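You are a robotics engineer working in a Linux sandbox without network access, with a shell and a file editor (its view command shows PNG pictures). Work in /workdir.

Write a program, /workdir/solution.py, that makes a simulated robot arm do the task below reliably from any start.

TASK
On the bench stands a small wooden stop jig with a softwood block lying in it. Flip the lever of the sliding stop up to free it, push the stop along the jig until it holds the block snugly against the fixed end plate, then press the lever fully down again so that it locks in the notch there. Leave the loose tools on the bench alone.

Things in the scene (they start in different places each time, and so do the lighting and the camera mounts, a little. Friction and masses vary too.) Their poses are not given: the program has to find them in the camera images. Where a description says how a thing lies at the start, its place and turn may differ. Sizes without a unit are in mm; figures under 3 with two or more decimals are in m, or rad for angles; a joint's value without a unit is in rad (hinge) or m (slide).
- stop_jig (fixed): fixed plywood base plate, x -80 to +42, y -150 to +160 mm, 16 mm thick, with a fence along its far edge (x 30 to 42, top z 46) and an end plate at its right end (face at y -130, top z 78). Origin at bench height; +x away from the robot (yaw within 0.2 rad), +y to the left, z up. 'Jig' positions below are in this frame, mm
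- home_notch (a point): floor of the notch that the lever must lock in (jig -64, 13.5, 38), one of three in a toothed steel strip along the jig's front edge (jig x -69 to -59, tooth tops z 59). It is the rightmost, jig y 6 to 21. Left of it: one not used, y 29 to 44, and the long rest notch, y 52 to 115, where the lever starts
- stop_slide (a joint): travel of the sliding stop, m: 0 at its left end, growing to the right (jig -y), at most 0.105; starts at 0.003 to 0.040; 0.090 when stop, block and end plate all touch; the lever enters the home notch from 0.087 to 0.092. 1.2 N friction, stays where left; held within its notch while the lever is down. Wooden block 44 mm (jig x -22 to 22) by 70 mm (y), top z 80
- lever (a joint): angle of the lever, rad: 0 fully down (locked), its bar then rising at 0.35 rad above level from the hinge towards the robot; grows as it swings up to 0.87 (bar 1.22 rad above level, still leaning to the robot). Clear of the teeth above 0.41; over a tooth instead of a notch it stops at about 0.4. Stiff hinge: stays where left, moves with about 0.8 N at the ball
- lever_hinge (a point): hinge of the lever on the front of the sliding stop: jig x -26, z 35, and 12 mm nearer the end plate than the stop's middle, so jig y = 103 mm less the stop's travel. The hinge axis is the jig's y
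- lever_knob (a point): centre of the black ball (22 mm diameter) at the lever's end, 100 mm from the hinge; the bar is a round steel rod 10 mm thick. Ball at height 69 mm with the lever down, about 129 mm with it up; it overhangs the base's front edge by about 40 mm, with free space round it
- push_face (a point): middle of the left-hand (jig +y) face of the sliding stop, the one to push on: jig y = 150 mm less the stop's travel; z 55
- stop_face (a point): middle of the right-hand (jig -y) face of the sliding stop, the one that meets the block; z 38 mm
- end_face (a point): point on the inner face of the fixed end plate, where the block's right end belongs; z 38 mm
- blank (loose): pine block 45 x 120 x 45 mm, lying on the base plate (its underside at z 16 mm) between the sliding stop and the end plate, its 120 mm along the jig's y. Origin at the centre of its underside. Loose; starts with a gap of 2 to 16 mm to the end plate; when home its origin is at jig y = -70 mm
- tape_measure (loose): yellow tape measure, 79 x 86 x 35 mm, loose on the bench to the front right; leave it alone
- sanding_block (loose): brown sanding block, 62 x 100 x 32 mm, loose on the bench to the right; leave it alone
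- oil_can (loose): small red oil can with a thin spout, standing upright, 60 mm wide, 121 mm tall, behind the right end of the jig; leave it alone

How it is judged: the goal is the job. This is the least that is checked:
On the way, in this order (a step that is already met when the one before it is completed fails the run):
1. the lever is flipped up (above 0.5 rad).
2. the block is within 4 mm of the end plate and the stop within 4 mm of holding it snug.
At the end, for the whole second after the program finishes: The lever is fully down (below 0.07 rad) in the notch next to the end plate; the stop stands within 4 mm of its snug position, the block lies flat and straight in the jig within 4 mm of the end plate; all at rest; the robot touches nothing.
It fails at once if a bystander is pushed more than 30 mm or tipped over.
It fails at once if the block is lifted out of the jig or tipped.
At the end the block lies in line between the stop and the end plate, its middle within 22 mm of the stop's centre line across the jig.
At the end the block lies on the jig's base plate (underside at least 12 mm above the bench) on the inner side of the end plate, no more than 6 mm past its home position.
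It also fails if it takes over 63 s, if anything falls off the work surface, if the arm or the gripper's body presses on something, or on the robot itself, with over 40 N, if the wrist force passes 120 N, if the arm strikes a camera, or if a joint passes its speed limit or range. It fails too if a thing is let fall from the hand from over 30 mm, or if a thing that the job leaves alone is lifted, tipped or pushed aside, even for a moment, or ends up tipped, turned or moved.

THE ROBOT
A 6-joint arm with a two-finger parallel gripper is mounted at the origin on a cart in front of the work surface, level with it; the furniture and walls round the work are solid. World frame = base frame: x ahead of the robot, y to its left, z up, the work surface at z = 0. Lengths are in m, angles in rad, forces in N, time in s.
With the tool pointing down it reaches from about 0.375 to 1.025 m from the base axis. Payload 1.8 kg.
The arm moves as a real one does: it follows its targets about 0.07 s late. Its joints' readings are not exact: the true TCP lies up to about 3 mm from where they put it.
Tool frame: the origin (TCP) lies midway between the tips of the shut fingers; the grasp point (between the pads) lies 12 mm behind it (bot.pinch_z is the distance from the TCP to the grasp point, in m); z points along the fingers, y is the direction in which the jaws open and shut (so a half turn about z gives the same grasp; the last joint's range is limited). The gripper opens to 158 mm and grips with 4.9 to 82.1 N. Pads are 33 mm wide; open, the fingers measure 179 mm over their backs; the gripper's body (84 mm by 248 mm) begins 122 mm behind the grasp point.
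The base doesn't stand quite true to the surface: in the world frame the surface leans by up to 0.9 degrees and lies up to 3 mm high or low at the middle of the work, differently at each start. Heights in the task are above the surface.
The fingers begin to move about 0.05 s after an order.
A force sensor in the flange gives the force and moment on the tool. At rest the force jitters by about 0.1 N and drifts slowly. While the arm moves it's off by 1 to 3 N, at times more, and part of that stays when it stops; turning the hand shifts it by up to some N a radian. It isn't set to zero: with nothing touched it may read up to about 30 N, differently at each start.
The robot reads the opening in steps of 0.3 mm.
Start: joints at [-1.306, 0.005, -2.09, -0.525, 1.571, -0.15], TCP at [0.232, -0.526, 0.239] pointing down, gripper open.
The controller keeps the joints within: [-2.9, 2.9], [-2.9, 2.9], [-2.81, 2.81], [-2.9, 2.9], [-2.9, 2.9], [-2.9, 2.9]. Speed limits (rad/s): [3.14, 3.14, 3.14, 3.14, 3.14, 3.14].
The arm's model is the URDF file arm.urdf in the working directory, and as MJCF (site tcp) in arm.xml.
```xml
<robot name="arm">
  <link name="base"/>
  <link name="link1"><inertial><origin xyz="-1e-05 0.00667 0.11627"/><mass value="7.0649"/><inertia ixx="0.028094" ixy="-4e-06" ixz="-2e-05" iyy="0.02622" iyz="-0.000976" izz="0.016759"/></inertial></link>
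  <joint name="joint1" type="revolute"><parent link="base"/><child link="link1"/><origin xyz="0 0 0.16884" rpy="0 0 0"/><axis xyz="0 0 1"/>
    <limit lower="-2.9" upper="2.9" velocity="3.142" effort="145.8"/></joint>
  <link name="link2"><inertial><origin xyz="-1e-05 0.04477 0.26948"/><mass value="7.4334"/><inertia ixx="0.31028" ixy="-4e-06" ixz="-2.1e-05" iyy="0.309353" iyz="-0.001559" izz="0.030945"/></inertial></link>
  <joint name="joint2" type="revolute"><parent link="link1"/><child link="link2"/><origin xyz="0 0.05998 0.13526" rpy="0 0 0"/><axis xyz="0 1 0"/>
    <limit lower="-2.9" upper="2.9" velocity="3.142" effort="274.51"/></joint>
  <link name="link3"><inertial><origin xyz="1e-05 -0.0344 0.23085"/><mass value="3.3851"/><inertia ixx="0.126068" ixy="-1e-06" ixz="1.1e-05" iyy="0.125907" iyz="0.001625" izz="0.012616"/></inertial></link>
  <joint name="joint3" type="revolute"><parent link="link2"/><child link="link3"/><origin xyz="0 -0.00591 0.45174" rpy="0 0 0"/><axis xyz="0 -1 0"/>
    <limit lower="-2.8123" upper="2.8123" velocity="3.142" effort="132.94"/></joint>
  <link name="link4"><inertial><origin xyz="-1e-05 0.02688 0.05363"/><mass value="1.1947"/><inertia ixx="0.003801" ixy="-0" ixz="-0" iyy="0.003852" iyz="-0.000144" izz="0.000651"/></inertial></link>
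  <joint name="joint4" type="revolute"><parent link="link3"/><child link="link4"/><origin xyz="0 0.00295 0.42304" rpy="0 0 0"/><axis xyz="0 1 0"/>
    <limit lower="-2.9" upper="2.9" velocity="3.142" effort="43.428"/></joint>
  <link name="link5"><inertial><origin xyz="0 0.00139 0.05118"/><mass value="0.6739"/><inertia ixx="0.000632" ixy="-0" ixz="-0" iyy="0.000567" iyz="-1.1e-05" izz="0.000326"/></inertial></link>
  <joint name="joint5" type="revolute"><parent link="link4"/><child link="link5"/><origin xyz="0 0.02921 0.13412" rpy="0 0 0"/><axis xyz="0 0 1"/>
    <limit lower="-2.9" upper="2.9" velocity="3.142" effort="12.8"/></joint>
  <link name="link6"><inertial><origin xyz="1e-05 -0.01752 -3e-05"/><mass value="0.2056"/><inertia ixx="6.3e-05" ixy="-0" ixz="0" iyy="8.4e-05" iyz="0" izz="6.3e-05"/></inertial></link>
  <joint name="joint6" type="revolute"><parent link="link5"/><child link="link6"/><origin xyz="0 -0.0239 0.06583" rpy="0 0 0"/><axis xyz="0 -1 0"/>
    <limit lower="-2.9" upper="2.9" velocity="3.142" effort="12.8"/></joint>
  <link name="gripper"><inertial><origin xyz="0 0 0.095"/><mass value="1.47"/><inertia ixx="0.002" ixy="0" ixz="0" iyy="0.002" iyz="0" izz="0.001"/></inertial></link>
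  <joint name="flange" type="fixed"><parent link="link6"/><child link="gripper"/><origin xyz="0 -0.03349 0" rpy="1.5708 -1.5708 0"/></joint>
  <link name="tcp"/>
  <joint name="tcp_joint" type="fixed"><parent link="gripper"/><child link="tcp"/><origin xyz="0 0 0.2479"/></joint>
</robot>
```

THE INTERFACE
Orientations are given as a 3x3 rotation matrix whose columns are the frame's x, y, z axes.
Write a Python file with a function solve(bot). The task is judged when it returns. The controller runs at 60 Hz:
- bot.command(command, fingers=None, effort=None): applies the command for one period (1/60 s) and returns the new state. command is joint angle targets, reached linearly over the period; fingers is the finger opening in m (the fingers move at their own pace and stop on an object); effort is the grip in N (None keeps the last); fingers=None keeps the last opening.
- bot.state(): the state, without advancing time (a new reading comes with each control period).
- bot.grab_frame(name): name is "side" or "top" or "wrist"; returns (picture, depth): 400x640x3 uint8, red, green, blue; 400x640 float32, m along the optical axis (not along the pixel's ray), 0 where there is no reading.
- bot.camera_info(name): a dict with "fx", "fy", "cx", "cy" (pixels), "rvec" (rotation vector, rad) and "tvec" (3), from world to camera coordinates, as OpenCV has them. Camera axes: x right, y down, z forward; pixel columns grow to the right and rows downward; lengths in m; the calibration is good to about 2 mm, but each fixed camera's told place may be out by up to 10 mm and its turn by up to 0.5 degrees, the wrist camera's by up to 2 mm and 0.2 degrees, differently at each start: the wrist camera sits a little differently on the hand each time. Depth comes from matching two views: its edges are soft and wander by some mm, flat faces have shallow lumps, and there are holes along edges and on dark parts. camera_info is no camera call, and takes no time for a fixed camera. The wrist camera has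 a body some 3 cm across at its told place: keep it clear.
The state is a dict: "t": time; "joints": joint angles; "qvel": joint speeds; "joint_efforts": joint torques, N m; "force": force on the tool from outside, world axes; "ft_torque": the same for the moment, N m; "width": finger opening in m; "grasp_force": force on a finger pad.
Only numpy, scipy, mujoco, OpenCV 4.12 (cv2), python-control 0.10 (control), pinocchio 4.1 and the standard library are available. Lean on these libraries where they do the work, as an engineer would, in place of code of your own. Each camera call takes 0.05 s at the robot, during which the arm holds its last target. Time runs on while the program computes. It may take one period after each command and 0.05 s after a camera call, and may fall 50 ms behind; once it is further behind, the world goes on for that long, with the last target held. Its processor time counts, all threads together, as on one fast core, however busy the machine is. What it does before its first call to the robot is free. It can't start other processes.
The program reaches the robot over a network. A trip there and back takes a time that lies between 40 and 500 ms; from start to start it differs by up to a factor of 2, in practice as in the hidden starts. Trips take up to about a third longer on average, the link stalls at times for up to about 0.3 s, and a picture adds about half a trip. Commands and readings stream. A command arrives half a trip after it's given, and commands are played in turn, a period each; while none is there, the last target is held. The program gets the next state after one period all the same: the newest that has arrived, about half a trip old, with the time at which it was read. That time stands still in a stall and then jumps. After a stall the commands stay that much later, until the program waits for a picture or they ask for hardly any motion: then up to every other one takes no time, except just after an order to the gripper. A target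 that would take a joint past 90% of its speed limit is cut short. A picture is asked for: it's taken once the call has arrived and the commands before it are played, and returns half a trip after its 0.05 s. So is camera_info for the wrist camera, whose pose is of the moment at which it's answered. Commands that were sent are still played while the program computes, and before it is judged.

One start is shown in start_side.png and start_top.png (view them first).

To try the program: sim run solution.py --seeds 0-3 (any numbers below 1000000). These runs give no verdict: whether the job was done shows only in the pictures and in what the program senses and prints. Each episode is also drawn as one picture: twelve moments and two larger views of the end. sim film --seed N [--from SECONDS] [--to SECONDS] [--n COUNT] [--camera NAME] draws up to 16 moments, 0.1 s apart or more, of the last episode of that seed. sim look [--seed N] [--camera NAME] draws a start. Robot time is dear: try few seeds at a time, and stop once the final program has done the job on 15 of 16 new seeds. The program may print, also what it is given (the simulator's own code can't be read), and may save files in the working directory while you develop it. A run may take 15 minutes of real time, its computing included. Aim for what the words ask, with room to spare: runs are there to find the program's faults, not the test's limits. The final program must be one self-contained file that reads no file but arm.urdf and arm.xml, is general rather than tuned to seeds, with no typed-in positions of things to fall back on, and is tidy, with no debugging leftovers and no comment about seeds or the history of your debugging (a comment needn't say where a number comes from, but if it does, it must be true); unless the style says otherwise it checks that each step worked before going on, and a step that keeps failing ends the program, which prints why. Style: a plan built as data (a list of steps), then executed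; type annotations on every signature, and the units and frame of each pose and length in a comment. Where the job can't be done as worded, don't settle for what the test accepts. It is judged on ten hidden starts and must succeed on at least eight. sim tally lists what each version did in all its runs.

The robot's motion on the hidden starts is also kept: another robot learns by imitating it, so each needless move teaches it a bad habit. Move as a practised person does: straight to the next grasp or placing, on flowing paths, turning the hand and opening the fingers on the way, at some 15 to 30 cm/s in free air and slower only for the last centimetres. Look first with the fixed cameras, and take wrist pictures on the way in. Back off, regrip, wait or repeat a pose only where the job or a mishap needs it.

View /workdir/start_side.png

View /workdir/start_top.png

```bash
cd /workdir; ls -la; cat arm.xml; sim --help; nproc
```

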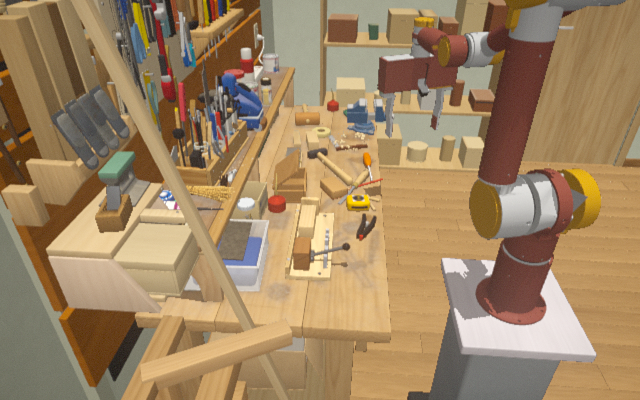

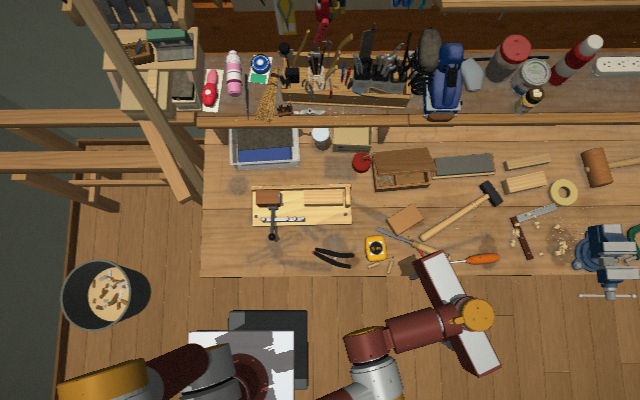

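```text
total 860
drwxr-xr-x  3 agent agent   4096 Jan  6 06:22 .
drwxr-xr-x 23 root  root    4096 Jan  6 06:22 ..
-rw-r--r--  1 agent agent   3046 Jan  1  1970 arm.urdf
-rw-r--r--  1 agent agent   2087 Jan  1  1970 arm.xml
drwxr-xr-x  2 agent agent   4096 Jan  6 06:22 pics
-rw-r--r--  1 agent agent 427118 Jan  1  1970 start_side.png
-rw-r--r--  1 agent agent 428242 Jan  1  1970 start_top.png
<mujoco model="arm">
  <compiler angle="radian" eulerseq="XYZ"/>
  <worldbody>
    <body name="link1" pos="0 0 0.16884" euler="0 0 0">
      <joint name="joint1" axis="0 0 1" range="-2.9 2.9" armature="2.21"/>
      <inertial pos="-1e-05 0.00667 0.11627" mass="7.0649" fullinertia="0.028094 0.02622 0.016759 -4e-06 -2e-05 -0.000976"/>
      <body name="link2" pos="0 0.05998 0.13526" euler="0 0 0">
        <joint name="joint2" axis="0 1 0" range="-2.9 2.9" armature="5.34"/>
        <inertial pos="-1e-05 0.04477 0.26948" mass="7.4334" fullinertia="0.31028 0.309353 0.030945 -4e-06 -2.1e-05 -0.001559"/>
        <body name="link3" pos="0 -0.00591 0.45174" euler="0 0 0">
          <joint name="joint3" axis="0 -1 0" range="-2.8123 2.8123" armature="1.81"/>
          <inertial pos="1e-05 -0.0344 0.23085" mass="3.3851" fullinertia="0.126068 0.125907 0.012616 -1e-06 1.1e-05 0.001625"/>
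          <body name="link4" pos="0 0.00295 0.42304" euler="0 0 0">
            <joint name="joint4" axis="0 1 0" range="-2.9 2.9" armature="0.324"/>
            <inertial pos="-1e-05 0.02688 0.05363" mass="1.1947" fullinertia="0.003801 0.003852 0.000651 -0 -0 -0.000144"/>
            <body name="link5" pos="0 0.02921 0.13412" euler="0 0 0">
              <joint name="joint5" axis="0 0 1" range="-2.9 2.9" armature="0.0776"/>
              <inertial pos="0 0.00139 0.05118" mass="0.6739" fullinertia="0.000632 0.000567 0.000326 -0 -0 -1.1e-05"/>
              <body name="link6" pos="0 -0.0239 0.06583" euler="0 0 0">
                <joint name="joint6" axis="0 -1 0" range="-2.9 2.9" armature="0.0645"/>
                <inertial pos="1e-05 -0.01752 -3e-05" mass="0.2056" fullinertia="6.3e-05 8.4e-05 6.3e-05 -0 0 0"/>
                <body name="gripper" pos="0 -0.03349 0" euler="1.5708 -1.5708 0">
                  <inertial pos="0 0 0.095" mass="1.47" diaginertia="0.002 0.002 0.001"/>
                  <site name="tcp" pos="0 0 0.2479"/>
                </body>
              </body>
            </body>
          </body>
        </body>
      </body>
    </body>
  </worldbody>
</mujoco>usage: sim [-h] {run,look,film,tally} ...

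positional arguments:
  {run,look,film,tally}

options:
  -h, --help            show this help message and exit
4
```

```bash
cd /workdir; sim run --help; sim look --help; sim film --help; mkdir -p dev; cat > cap.py <<'E'
import numpy as np, pickle, time, os
def solve(bot):
    d={}
    s=bot.state(); print(s, bot.pinch_z, [a for a in dir(bot) if not a.startswith('_')])
    for n in ['top','side','wrist']:
        d[n]=(bot.grab_frame(n),bot.camera_info(n)); print(n,d[n][1],bot.state()['t'])
    d['s']=bot.state()
    k=len([f for f in os.listdir('dev') if f.startswith('cap')])
    pickle.dump(d,open('dev/cap%d_%d.pkl'%(k,int(d['top'][1]['tvec'][0]*1e5)%1000),'wb'))
E
sim run cap.py --seeds 0-3; ls dev pics
```

```text
usage: sim run [-h] [--seeds SEEDS] [--film] program

positional arguments:
  program

options:
  -h, --help     show this help message and exit
  --seeds SEEDS
  --film
usage: sim look [-h] [--seed SEED] [--camera CAMERA]

options:
  -h, --help       show this help message and exit
  --seed SEED
  --camera CAMERA
usage: sim film [-h] [--seed SEED] [--from START] [--to STOP] [--n N]
                [--camera CAMERA]

options:
  -h, --help       show this help message and exit
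  --seed SEED
  --from START
  --to STOP
  --n N
  --camera CAMERA
seed 0: ran (1.88 s)
  peaks (forces smoothed over 0.04 s; joint_speed as a share of its limit): {'wrist_N': 0.27, 'joint_speed': 0.0}
  printed:
    {'t': 0.0, 'joints': array([-1.30636924,  0.01046587, -2.09055254, -0.51835241,  1.57096888,
           -0.15050821]), 'qvel': array([-2.74787261e-03, -3.96090843e-04,  1.65607901e-03, -8.82693919e-04,
           -6.27346656e-03,  3.15528576e-05]), 'joint_efforts': array([-1.02573565e-01, -2.45425933e+01,  3.09053345e+01, -5.52799882e+00,
           -2.12967937e-02,  1.63023767e-02]), 'force': array([ 2.86315284,  5.07914748, -8.48053516]), 'ft_torque': array([ 0.16051991, -0.01952434,  0.04383821]), 'grasp_force': 0.0, 'width': 0.15779} 0.0115 ['PlanningError', 'camera_info', 'command', 'grab_frame', 'pinch_z', 'state']
    top {'fx': 439.8479236047042, 'fy': 439.8479236047042, 'cx': 317.14323772719297, 'cy': 203.50157118230504, 'rvec': array([ 2.13074487, -2.13239137,  0.17118228]), 'tvec': array([-0.23436742,  0.54134426,  1.30316892])} 0.125
    side {'fx': 439.9487924140079, 'fy': 439.9487924140079, 'cx': 318.5267389903092, 'cy': 207.77760375561076, 'rvec': array([ 0.11353747, -2.72198196,  1.46257558]), 'tvec': array([0.48955877, 0.22483384, 1.11118435])} 0.2667
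    wrist {'fx': 405.67492529890006, 'fy': 405.67492529890006, 'cx': 321.2982745369494, 'cy': 193.42706670145697, 'rvec': array([-0.63408941,  3.00982368,  0.35162414]), 'tvec': array([-0.00151562,  0.52678036,  0.59818244])} 0.5333
seed 1: ran (1.91 s)
  peaks (forces smoothed over 0.04 s; joint_speed as a share of its limit): {'wrist_N': 0.11, 'joint_speed': 0.0}
  printed:
    {'t': 0.0, 'joints': array([-1.30659347,  0.00552053, -2.09050486, -0.51828906,  1.57073384,
           -0.15049935]), 'qvel': array([-3.18060502e-03,  2.79404397e-05,  7.92121183e-04, -7.98089353e-04,
           -3.50579645e-03,  7.58362124e-04]), 'joint_efforts': array([  0.32357067, -38.09596506,  31.07278616,  -5.54450111,
             0.05313329,   0.03839045]), 'force': array([ 0.63927491, -5.14428612, -2.19497397]), 'ft_torque': array([0.02239289, 0.00959198, 0.00485289]), 'grasp_force': 0.0, 'width': 0.15779} 0.0115 ['PlanningError', 'camera_info', 'command', 'grab_frame', 'pinch_z', 'state']
    top {'fx': 439.8479236047042, 'fy': 439.8479236047042, 'cx': 317.14323772719297, 'cy': 203.50157118230504, 'rvec': array([ 2.1353656 , -2.1758947 ,  0.14456001]), 'tvec': array([-0.23684355,  0.50807936,  1.30977934])} 0.1333
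    side {'fx': 439.9487924140079, 'fy': 439.9487924140079, 'cx': 318.5267389903092, 'cy': 207.77760375561076, 'rvec': array([ 0.10194212, -2.74634287,  1.46686314]), 'tvec': array([0.49022448, 0.22484546, 1.13888344])} 0.3083
    wrist {'fx': 405.67492529890006, 'fy': 405.67492529890006, 'cx': 321.2982745369494, 'cy': 193.42706670145697, 'rvec': array([-0.63401139,  3.01093907,  0.34401196]), 'tvec': array([-0.00178409,  0.52821292,  0.59854017])} 0.575
seed 2: ran (1.97 s)
  peaks (forces smoothed over 0.04 s; joint_speed as a share of its limit): {'wrist_N': 0.28, 'joint_speed': 0.0}
  printed:
    {'t': 0.0, 'joints': array([-1.30632324,  0.01045812, -2.09055354, -0.51834855,  1.57100501,
           -0.150499  ]), 'qvel': array([-0.00308291, -0.00030613,  0.00295499,  0.00056643, -0.00524985,
           -0.0001815 ]), 'joint_efforts': array([-1.99820801e-01, -2.45837092e+01,  3.09220835e+01, -5.53145077e+00,
           -2.45000974e-02, -2.97447601e-02]), 'force': array([-0.21785975, -1.71184207, -7.35818602]), 'ft_torque': array([ 0.04911083, -0.10675581,  0.02518673]), 'grasp_force': 0.0, 'width': 0.15779} 0.0115 ['PlanningError', 'camera_info', 'command', 'grab_frame', 'pinch_z', 'state']
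    top {'fx': 439.8479236047042, 'fy': 439.8479236047042, 'cx': 317.14323772719297, 'cy': 203.50157118230504, 'rvec': array([ 2.09320287, -2.15973713,  0.16021753]), 'tvec': array([-0.22925163,  0.53388537,  1.3294488 ])} 0.225
    side {'fx': 439.9487924140079, 'fy': 439.9487924140079, 'cx': 318.5267389903092, 'cy': 207.77760375561076, 'rvec': array([ 0.09659184, -2.72504468,  1.42881455]), 'tvec': array([0.52322847, 0.21038316, 1.12022809])} 0.3917
    wrist {'fx': 405.67492529890006, 'fy': 405.67492529890006, 'cx': 321.2982745369494, 'cy': 193.42706670145697, 'rvec': array([-0.63424906,  3.0098781 ,  0.35161718]), 'tvec': array([-0.00146348,  0.52679193,  0.59817717])} 0.6333
seed 3: ran (1.79 s)
  peaks (forces smoothed over 0.04 s; joint_speed as a share of its limit): {'wrist_N': 0.72, 'joint_speed': 0.0}
  printed:
    {'t': 0.0, 'joints': array([-1.30630753,  0.00558693, -2.09974175, -0.51866203,  1.57109231,
           -0.15050066]), 'qvel': array([-0.00474263,  0.00766304, -0.0069608 ,  0.00491479, -0.0049822 ,
           -0.00053857]), 'joint_efforts': array([-3.79484215e-01, -3.87585960e+01,  2.35653857e+01, -5.34149365e+00,
           -2.64619541e-02, -6.13252706e-03]), 'force': array([2.48925938, 0.1946657 , 0.63224054]), 'ft_torque': array([-0.0124651 , -0.03149568,  0.02768971]), 'grasp_force': 0.0, 'width': 0.15779} 0.0115 ['PlanningError', 'camera_info', 'command', 'grab_frame', 'pinch_z', 'state']
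    top {'fx': 439.8479236047042, 'fy': 439.8479236047042, 'cx': 317.14323772719297, 'cy': 203.50157118230504, 'rvec': array([ 2.11927168, -2.14639404,  0.16980075]), 'tvec': array([-0.24349235,  0.52230712,  1.3186003 ])} 0.1083
    side {'fx': 439.9487924140079, 'fy': 439.9487924140079, 'cx': 318.5267389903092, 'cy': 207.77760375561076, 'rvec': array([ 0.17181225, -2.72597786,  1.44581016]), 'tvec': array([0.49190159, 0.22905662, 1.11216218])} 0.25
    wrist {'fx': 405.67492529890006, 'fy': 405.67492529890006, 'cx': 321.2982745369494, 'cy': 193.42706670145697, 'rvec': array([-0.63425847,  3.00880915,  0.35918822]), 'tvec': array([-5.16995105e-04,  5.21136667e-01,  5.96815646e-01])} 0.4583
4 run
dev:
cap0_651.pkl
cap1_564.pkl
cap2_316.pkl
cap3_75.pkl

pics:
```

```bash
cd /workdir; cat > dev/v.py <<'E'
import pickle,glob,cv2,numpy as np,mujoco
np.set_printoptions(precision=4,suppress=True)
m=mujoco.MjModel.from_xml_path('arm.xml');D=mujoco.MjData(m)
rows=[]
for f in sorted(glob.glob('dev/cap*.pkl')):
    d=pickle.load(open(f,'rb'))
    D.qpos[:]=d['s']['joints'];mujoco.mj_kinematics(m,D);Rt=D.site_xmat[0].reshape(3,3);pt=D.site_xpos[0]
    for n in ['top','side','wrist']:
        c=d[n][1];R=cv2.Rodrigues(c['rvec'])[0];p=-R.T@c['tvec'];print(n,p)
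    print(Rt,pt,'\ncam in tool',Rt.T@(p-pt),'\n',Rt.T@R.T)
    (im,z),c=d['top']
    a=cv2.resize(im[160:270,225:385,::-1],None,fx=4,fy=4,interpolation=cv2.INTER_CUBIC)
    R=cv2.Rodrigues(c['rvec'])[0];v,u=np.mgrid[:400,:640]
    P=(np.dstack([(u-c['cx'])/c['fx']*z,(v-c['cy'])/c['fy']*z,z])-c['tvec'])@R
    h=cv2.applyColorMap(np.clip((P[...,2]+.01)/.1*255,0,255).astype('u1'),cv2.COLORMAP_TURBO);h[z==0]=0
    print(P[205,300])
    b=cv2.resize(h[160:270,225:385],None,fx=4,fy=4,interpolation=0)
    rows.append(np.hstack([a,b]))
cv2.imwrite('dev/a.png',np.vstack(rows))
cv2.imwrite('dev/b.png',d['wrist'][0][0][...,::-1])
E
python dev/v.py
```

View /workdir/dev/a.png

View /workdir/dev/b.png

```text
top [ 0.2961 -0.2566  1.3847]
side [0.3972 0.8467 0.8104]
wrist [ 0.2591 -0.5925  0.4578]
[[ 0.4031 -0.9151 -0.0041]
 [-0.915  -0.4031  0.0161]
 [-0.0164 -0.0027 -0.9999]] [ 0.23   -0.5193  0.2316] 
cam in tool [ 0.075   0.0023 -0.2275] 
 [[ 0.0002 -0.9758 -0.2188]
 [ 1.      0.0003 -0.0003]
 [ 0.0003 -0.2188  0.9758]]
[ 0.5182 -0.1962  0.0238]
top [ 0.3177 -0.2432  1.3734]
side [0.41   0.8422 0.8048]
wrist [ 0.2599 -0.5961  0.4609]
[[ 0.403  -0.9152 -0.003 ]
 [-0.9151 -0.403   0.0113]
 [-0.0116 -0.0018 -0.9999]] [ 0.2311 -0.5239  0.2343] 
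cam in tool [ 0.075   0.0023 -0.2275] 
 [[ 0.0002 -0.9758 -0.2188]
 [ 1.      0.0003 -0.0003]
 [ 0.0003 -0.2188  0.9758]]
[ 0.5409 -0.1811  0.0184]
top [ 0.3291 -0.2398  1.3653]
side [0.4376 0.8541 0.8167]
wrist [ 0.2596 -0.5953  0.4641]
[[ 0.4029 -0.9152 -0.0018]
 [-0.9152 -0.4029  0.0065]
 [-0.0067 -0.001  -1.    ]] [ 0.2311 -0.5243  0.2372] 
cam in tool [ 0.075   0.0023 -0.2275] 
 [[ 0.0002 -0.9758 -0.2188]
 [ 1.      0.0003 -0.0003]
 [ 0.0003 -0.2188  0.9758]]
[ 0.5039 -0.1929  0.0022]
top [ 0.2982 -0.2649  1.395 ]
side [0.4315 0.8423 0.823 ]
wrist [ 0.26   -0.596   0.4609]
[[ 0.4031 -0.9152 -0.0029]
 [-0.9151 -0.4031  0.0113]
 [-0.0115 -0.0019 -0.9999]] [ 0.2312 -0.5239  0.2343] 
cam in tool [ 0.075   0.0023 -0.2275] 
 [[ 0.0002 -0.9758 -0.2188]
 [ 1.      0.0003 -0.0003]
 [ 0.0003 -0.2188  0.9758]]
[ 0.5182 -0.194   0.0743]
```

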